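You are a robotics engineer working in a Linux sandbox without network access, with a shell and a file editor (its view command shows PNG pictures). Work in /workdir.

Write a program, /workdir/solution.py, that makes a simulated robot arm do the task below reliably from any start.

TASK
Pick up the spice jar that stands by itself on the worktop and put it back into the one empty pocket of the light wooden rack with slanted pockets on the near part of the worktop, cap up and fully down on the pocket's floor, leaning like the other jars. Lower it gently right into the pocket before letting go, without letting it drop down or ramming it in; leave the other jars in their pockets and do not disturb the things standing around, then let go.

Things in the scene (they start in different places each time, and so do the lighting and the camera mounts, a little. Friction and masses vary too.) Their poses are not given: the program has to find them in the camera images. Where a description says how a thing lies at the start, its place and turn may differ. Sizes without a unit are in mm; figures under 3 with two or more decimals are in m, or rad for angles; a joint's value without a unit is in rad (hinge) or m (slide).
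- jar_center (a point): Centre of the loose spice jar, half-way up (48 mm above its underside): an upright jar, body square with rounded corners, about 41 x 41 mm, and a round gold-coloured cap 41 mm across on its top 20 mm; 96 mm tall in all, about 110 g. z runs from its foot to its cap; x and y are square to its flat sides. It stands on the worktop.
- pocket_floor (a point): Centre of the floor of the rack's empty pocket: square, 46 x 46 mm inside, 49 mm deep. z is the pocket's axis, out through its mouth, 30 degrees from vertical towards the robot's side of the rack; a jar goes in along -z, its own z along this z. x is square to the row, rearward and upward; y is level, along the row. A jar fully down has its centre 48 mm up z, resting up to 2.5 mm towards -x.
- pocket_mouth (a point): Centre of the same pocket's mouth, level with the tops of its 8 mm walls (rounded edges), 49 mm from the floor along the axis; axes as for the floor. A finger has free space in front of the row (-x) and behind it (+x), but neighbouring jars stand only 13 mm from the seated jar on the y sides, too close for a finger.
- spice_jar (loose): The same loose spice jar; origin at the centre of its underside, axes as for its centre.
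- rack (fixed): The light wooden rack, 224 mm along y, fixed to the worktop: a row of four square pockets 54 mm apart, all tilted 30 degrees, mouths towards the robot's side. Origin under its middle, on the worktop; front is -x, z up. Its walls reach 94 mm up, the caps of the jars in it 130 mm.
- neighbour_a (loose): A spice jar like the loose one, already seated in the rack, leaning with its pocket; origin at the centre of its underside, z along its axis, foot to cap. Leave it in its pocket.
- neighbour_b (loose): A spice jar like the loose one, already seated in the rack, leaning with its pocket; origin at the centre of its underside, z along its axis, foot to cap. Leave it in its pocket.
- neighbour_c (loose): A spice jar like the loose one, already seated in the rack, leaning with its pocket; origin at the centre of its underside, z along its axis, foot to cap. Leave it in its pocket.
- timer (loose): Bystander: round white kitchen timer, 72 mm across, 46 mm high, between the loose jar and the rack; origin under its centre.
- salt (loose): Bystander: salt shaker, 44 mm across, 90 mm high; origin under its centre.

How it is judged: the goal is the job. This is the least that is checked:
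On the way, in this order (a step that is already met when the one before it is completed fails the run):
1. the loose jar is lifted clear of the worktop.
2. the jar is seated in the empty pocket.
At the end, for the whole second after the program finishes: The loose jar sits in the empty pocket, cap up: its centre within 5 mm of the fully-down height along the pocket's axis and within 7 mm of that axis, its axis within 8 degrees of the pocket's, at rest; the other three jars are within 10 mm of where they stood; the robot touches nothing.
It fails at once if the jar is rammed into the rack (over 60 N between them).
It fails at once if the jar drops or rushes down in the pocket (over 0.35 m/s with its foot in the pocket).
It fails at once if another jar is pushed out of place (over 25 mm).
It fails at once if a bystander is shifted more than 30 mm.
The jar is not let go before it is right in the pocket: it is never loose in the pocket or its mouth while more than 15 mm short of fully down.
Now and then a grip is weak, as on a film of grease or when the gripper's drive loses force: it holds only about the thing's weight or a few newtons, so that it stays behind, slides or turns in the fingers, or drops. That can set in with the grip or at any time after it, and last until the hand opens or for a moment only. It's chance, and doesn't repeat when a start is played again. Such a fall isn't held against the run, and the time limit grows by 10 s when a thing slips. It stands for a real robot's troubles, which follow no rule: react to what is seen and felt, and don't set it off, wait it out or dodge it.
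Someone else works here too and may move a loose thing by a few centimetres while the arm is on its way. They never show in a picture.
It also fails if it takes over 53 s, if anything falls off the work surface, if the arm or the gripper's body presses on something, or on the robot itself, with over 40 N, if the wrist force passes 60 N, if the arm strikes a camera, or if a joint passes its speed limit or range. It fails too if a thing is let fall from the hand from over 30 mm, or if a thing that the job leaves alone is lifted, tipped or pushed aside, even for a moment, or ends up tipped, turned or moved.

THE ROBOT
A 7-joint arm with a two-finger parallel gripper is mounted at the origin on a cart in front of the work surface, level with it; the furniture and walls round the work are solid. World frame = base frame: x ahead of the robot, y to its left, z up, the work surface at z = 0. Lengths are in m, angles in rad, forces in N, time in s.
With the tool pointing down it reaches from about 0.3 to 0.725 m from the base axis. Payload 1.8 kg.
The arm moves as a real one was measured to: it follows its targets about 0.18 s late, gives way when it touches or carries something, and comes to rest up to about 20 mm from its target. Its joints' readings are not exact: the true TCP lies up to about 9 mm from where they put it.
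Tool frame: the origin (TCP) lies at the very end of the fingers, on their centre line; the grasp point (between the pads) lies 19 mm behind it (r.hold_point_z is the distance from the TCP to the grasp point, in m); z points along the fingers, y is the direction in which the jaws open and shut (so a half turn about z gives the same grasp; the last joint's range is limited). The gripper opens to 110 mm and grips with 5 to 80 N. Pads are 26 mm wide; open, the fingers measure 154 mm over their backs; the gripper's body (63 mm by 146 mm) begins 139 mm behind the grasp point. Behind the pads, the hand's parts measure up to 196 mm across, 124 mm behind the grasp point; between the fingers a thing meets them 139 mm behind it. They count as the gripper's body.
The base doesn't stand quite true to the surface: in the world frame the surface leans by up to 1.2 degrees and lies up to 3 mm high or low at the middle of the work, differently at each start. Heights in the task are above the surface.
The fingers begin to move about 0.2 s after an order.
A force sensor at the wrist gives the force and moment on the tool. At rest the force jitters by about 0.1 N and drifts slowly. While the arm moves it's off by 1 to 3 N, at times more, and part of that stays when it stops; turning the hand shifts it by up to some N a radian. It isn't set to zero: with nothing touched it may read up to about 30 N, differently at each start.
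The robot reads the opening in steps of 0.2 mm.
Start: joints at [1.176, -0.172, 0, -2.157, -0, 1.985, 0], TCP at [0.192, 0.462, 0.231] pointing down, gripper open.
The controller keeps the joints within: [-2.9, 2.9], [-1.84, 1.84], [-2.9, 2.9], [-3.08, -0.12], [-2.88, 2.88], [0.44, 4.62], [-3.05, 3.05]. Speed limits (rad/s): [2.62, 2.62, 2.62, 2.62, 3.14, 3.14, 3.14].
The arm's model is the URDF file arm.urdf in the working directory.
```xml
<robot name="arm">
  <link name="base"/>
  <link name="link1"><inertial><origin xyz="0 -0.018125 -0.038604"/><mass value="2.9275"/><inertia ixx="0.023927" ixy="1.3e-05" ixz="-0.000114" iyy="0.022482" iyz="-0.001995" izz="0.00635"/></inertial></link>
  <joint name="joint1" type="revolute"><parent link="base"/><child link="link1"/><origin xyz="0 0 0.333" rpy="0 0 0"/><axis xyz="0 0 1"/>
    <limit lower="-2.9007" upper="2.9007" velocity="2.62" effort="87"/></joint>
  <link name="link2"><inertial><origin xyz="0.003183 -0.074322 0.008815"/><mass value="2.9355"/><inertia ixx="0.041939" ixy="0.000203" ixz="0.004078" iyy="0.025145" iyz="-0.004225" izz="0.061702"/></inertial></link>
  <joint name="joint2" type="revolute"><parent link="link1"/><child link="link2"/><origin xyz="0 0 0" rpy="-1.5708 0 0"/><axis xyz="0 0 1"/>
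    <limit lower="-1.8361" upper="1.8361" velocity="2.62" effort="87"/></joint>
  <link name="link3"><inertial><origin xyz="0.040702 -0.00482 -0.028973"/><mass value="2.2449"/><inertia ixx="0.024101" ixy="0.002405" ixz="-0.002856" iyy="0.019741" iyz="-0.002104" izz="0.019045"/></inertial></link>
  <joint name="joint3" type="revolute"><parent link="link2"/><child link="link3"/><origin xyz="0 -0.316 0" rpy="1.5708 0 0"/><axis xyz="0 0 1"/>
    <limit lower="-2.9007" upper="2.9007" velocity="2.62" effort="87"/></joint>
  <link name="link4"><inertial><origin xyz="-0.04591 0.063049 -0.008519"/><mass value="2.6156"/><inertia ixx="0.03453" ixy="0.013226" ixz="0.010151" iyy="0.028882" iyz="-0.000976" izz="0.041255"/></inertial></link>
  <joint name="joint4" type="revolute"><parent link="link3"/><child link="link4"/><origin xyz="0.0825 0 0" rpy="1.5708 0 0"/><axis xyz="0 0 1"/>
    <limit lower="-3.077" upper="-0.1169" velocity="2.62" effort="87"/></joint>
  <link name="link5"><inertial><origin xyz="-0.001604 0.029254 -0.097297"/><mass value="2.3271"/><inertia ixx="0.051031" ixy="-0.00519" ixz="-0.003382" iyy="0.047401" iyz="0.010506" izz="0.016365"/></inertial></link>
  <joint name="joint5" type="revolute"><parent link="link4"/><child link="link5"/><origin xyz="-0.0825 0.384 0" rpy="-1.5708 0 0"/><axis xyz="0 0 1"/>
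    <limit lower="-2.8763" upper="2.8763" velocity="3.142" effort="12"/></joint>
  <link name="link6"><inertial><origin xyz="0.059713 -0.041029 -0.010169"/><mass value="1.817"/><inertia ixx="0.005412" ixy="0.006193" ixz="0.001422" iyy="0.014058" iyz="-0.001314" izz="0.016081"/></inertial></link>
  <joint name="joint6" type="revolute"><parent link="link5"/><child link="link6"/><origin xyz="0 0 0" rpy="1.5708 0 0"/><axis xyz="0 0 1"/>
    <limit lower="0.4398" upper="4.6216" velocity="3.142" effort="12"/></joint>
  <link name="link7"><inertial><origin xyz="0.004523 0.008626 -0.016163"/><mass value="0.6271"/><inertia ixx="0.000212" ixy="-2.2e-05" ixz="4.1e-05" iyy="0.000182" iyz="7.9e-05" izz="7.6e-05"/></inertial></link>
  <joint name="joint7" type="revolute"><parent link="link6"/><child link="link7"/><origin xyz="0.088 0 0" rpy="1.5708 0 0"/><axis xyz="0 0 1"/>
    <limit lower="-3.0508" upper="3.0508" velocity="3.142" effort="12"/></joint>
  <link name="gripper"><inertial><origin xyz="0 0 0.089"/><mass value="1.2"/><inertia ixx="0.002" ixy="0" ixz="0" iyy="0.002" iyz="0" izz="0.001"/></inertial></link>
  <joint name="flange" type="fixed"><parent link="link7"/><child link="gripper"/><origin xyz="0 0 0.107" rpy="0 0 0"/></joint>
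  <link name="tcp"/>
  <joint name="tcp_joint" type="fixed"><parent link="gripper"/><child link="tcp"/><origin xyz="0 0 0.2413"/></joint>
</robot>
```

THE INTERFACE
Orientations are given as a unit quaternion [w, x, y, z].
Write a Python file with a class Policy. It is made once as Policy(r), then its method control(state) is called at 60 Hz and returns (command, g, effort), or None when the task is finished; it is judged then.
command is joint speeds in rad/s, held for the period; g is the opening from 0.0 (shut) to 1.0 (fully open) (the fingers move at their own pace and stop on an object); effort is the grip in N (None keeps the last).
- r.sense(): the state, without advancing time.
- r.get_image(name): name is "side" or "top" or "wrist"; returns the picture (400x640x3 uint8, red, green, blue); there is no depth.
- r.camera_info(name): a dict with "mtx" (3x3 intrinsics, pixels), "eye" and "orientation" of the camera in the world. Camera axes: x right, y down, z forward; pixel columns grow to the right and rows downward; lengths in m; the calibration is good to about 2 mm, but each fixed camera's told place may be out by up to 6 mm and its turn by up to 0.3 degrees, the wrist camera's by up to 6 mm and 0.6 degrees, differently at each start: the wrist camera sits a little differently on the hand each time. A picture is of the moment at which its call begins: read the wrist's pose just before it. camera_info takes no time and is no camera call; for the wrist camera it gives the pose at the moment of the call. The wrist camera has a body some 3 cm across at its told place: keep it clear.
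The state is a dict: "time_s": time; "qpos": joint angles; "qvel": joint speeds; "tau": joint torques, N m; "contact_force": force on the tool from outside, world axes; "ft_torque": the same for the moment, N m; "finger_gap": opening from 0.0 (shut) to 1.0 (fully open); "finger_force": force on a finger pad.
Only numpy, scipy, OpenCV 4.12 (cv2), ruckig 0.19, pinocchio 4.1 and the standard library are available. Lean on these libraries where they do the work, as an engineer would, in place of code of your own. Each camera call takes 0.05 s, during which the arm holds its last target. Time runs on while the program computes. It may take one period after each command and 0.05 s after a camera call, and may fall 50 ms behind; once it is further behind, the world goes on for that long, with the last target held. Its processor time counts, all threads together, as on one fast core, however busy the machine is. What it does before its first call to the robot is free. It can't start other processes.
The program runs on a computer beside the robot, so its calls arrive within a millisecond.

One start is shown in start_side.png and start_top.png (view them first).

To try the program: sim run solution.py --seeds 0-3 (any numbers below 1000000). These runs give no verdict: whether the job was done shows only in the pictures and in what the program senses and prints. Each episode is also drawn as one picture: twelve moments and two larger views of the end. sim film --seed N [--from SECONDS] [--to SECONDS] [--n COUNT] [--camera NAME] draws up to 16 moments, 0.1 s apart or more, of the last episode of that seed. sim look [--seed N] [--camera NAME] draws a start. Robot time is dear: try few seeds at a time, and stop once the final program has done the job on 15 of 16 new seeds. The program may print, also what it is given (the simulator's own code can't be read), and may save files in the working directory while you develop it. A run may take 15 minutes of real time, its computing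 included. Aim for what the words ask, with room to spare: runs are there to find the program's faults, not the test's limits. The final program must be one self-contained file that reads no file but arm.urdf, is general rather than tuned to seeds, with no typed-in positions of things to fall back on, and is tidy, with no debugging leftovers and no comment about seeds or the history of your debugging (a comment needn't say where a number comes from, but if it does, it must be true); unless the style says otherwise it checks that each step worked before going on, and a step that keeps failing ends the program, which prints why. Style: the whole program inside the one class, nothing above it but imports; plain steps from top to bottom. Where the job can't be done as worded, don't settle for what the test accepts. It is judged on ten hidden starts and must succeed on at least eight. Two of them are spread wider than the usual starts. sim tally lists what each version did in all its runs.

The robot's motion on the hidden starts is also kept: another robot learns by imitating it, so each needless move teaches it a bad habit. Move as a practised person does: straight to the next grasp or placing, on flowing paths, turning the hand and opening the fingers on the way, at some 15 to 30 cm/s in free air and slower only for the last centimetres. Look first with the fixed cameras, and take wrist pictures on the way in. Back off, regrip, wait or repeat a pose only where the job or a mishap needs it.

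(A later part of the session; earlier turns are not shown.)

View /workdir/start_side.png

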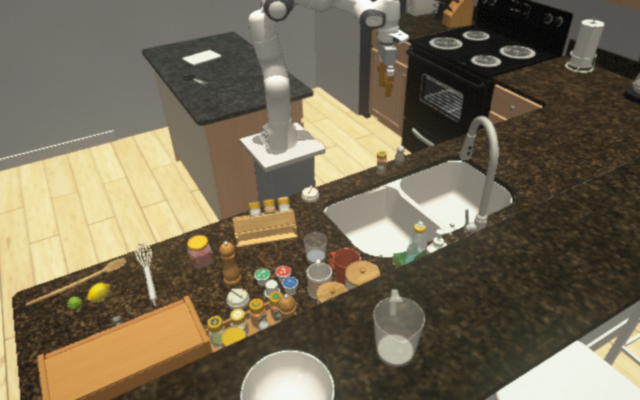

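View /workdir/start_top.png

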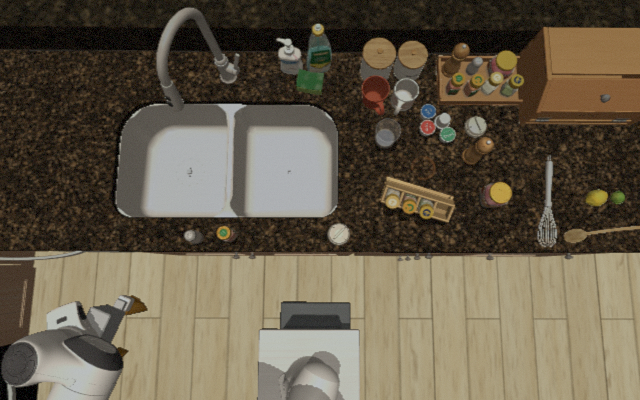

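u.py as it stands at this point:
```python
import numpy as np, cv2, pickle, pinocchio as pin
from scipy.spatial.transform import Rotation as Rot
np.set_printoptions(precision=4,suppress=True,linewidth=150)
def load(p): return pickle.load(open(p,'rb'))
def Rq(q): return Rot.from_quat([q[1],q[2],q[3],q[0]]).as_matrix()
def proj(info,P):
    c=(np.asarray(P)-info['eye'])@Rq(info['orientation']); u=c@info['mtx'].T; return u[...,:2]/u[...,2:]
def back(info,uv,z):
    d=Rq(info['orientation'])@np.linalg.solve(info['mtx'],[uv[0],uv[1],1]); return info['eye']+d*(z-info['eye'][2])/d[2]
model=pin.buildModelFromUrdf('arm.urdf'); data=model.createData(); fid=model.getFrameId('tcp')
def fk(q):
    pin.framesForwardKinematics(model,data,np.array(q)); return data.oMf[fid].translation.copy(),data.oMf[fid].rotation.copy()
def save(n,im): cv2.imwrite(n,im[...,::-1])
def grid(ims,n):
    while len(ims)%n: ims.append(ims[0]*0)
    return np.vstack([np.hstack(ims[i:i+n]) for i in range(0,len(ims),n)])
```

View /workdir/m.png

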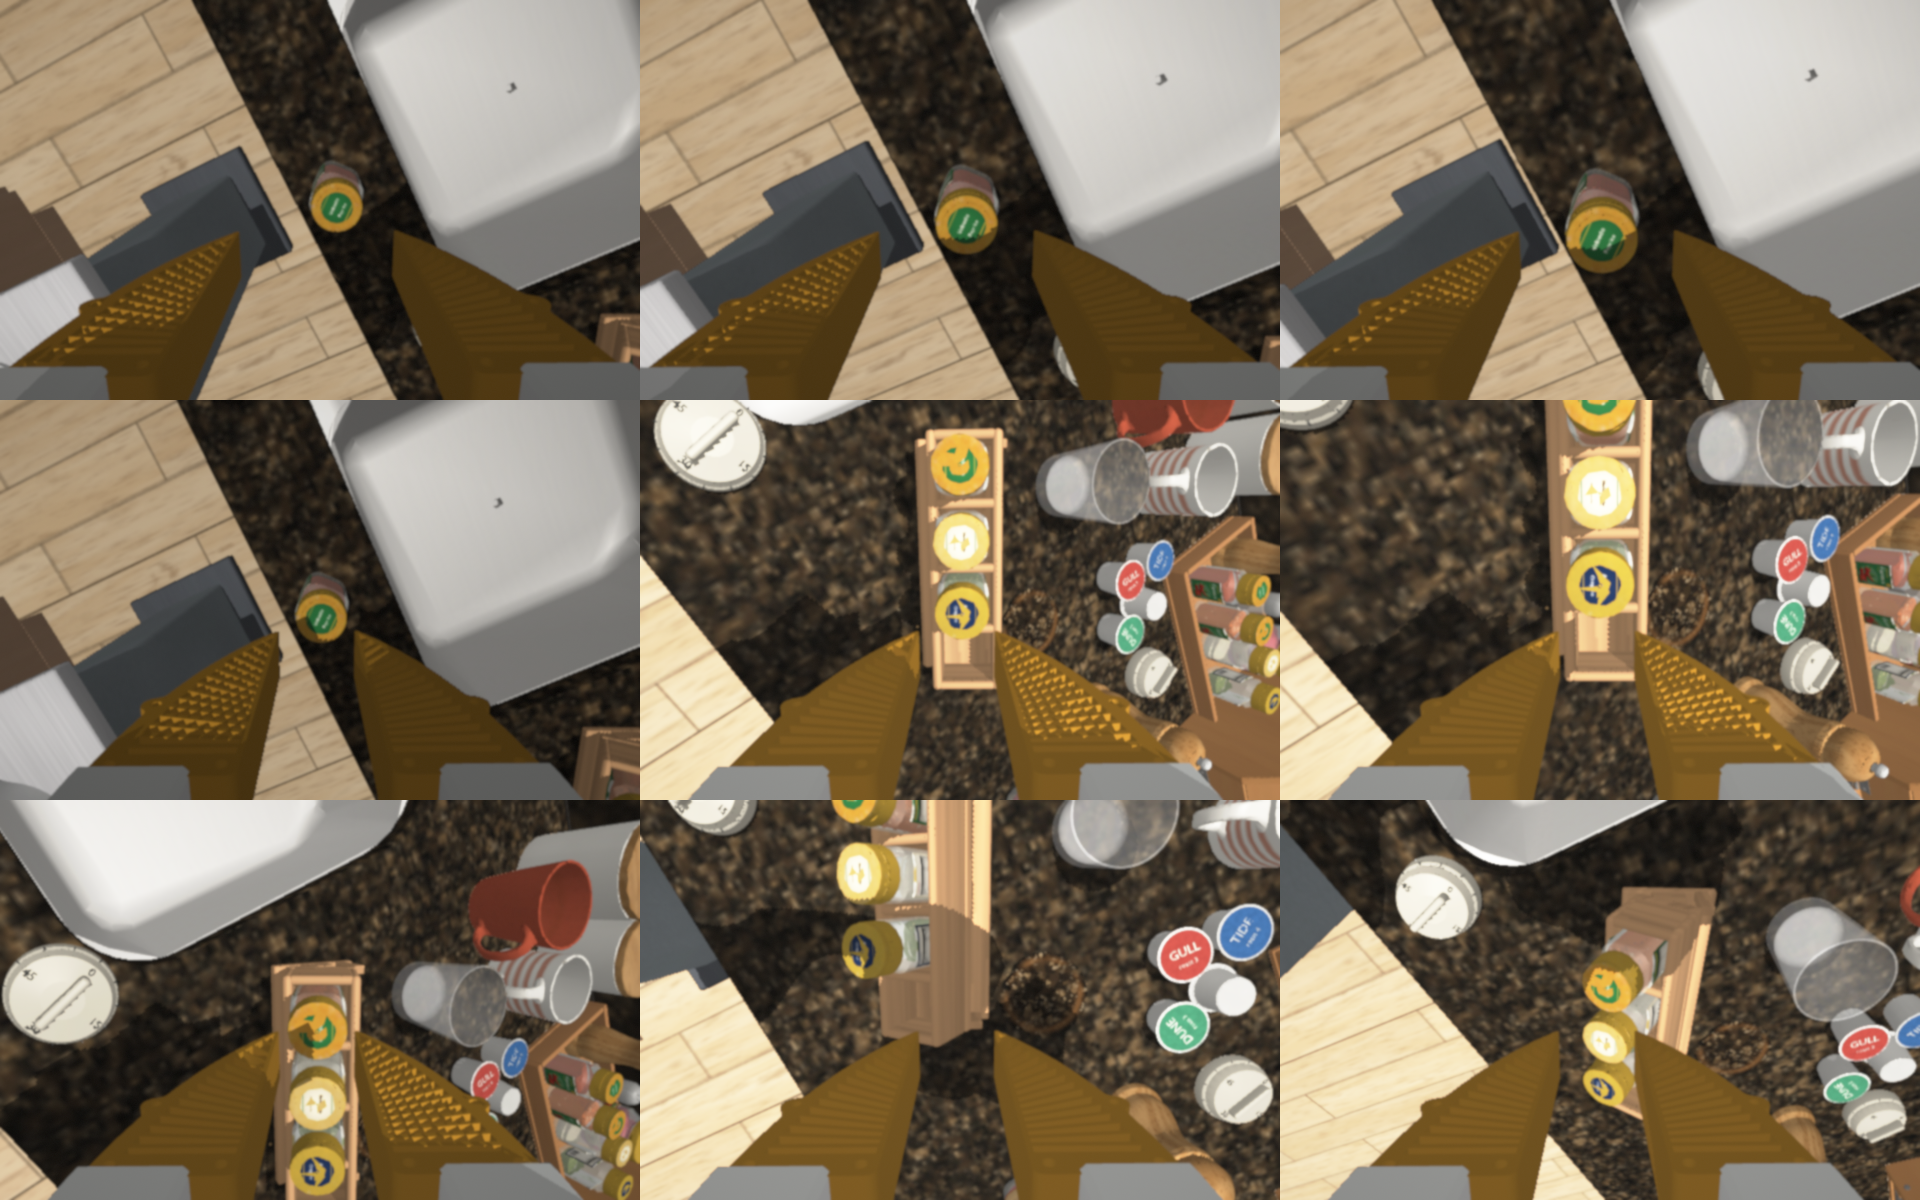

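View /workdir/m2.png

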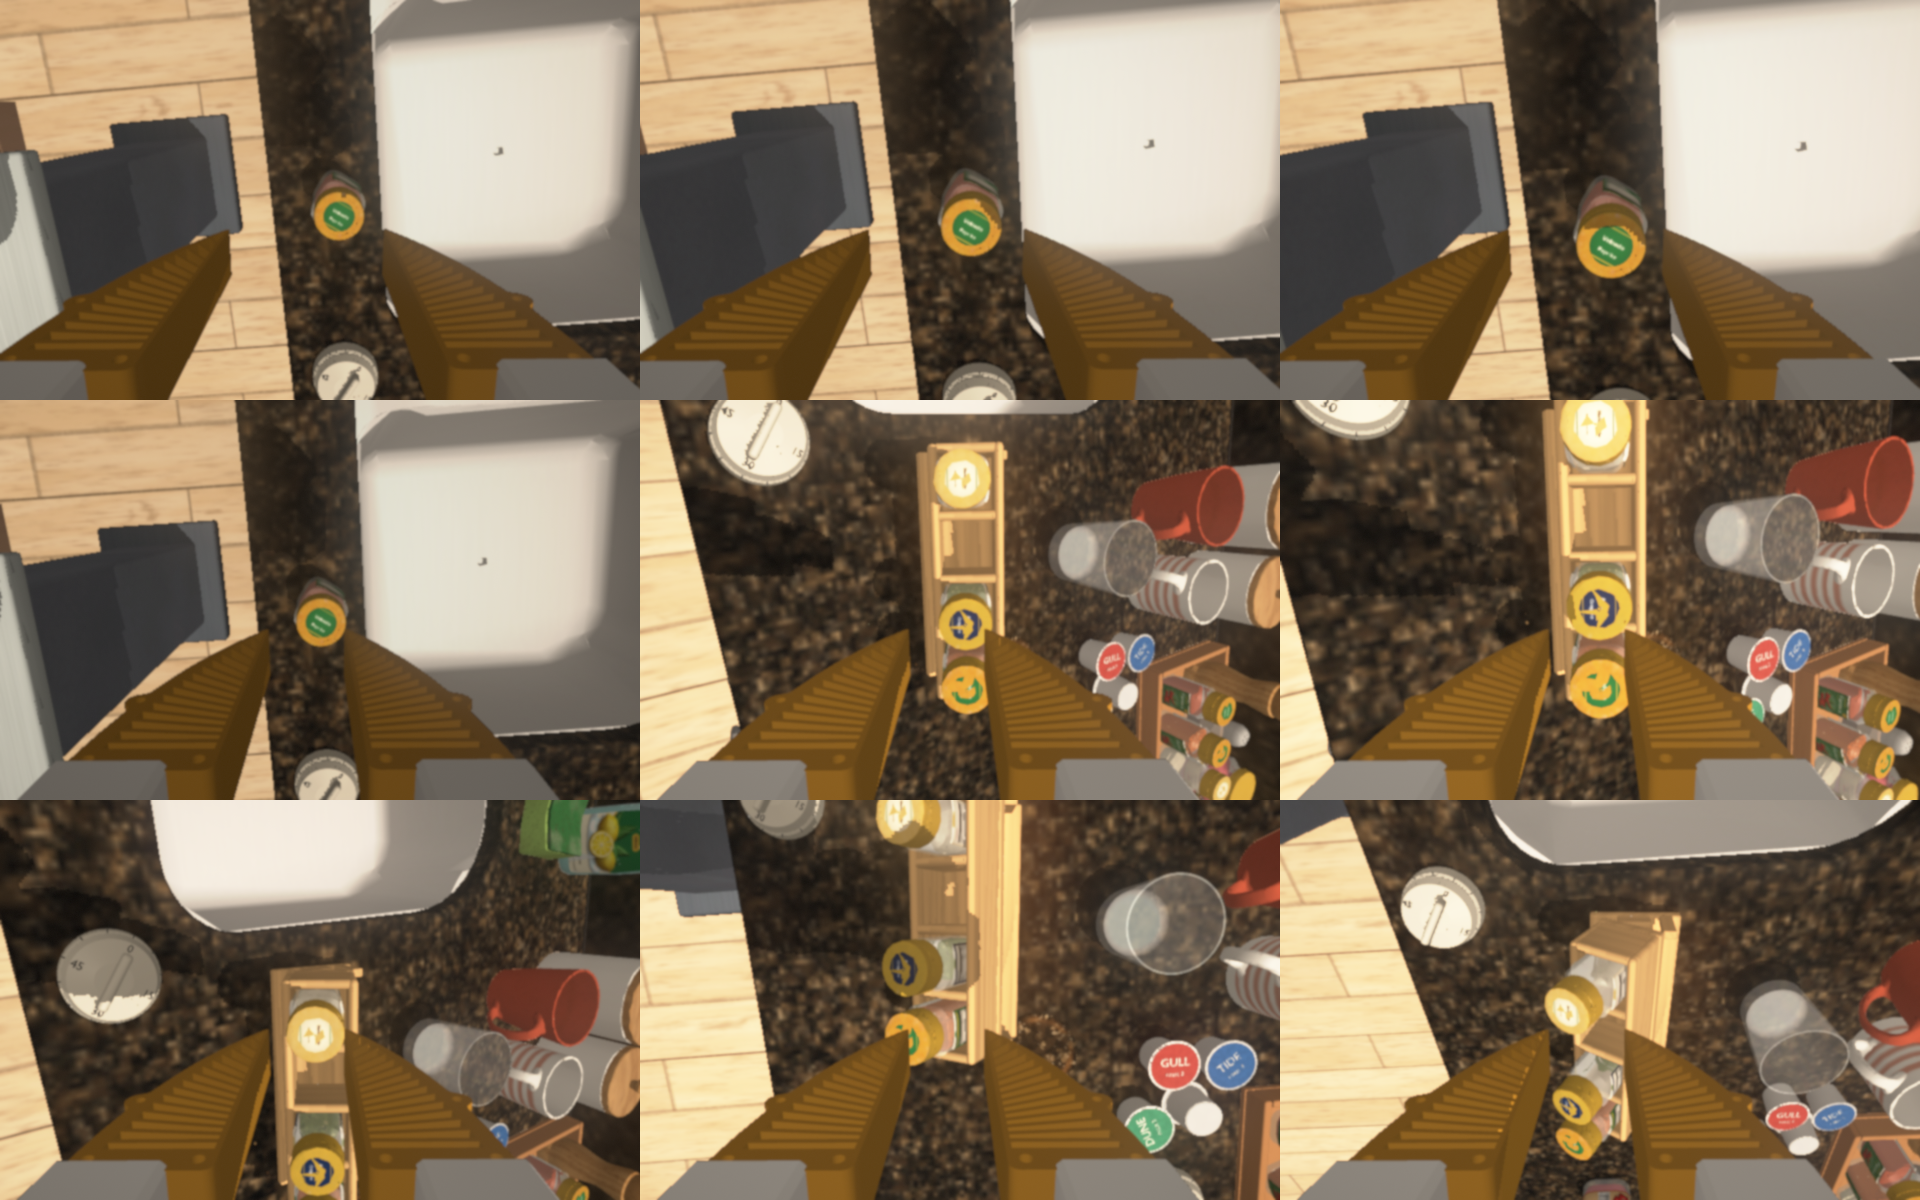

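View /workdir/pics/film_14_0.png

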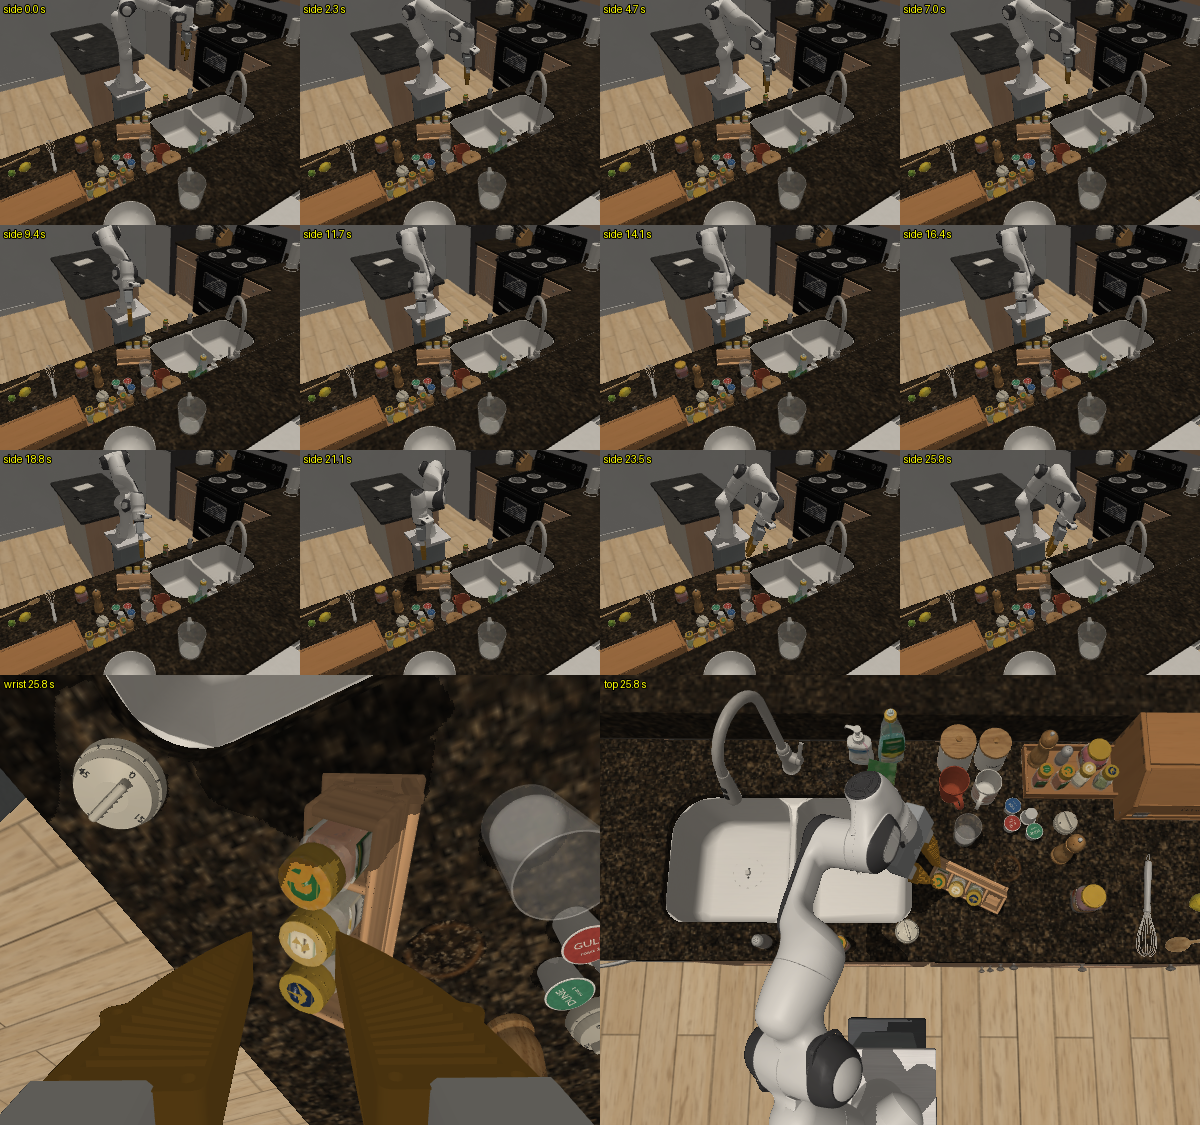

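```bash
cd /workdir; python3 -c "
from u import *
o=[];o2=[]
for f in('114','98'):
    log,pics=load(f'd/p1_{f}.pkl')
    for k in (3,4,5): o.append(cv2.resize(pics[k][3][150:290,270:390],None,fx=5,fy=5,interpolation=cv2.INTER_CUBIC))
    for k in (7,8,10): o2.append(cv2.resize(pics[k][3][0:320,240:400],None,fx=3.5,fy=3.5,interpolation=cv2.INTER_CUBIC))
    print(pics[7][1]['qpos'],pics[8][1]['qpos'])
save('m.png',grid(o,3));save('m2.png',grid(o2,3))
"
```

View /workdir/m.png

View /workdir/m2.png

```text
[ 0.4741 -0.4492 -0.9267 -2.5269 -0.7525  2.6585 -1.0039] [ 0.6747 -0.2453 -1.2302 -2.5041 -0.6351  2.8811 -1.1505]
[ 0.5962 -0.5783 -1.1481 -2.4983 -0.5973  2.6316 -1.614 ] [ 0.9083 -0.5061 -1.5116 -2.4242 -0.5974  2.7701 -1.6767]
```

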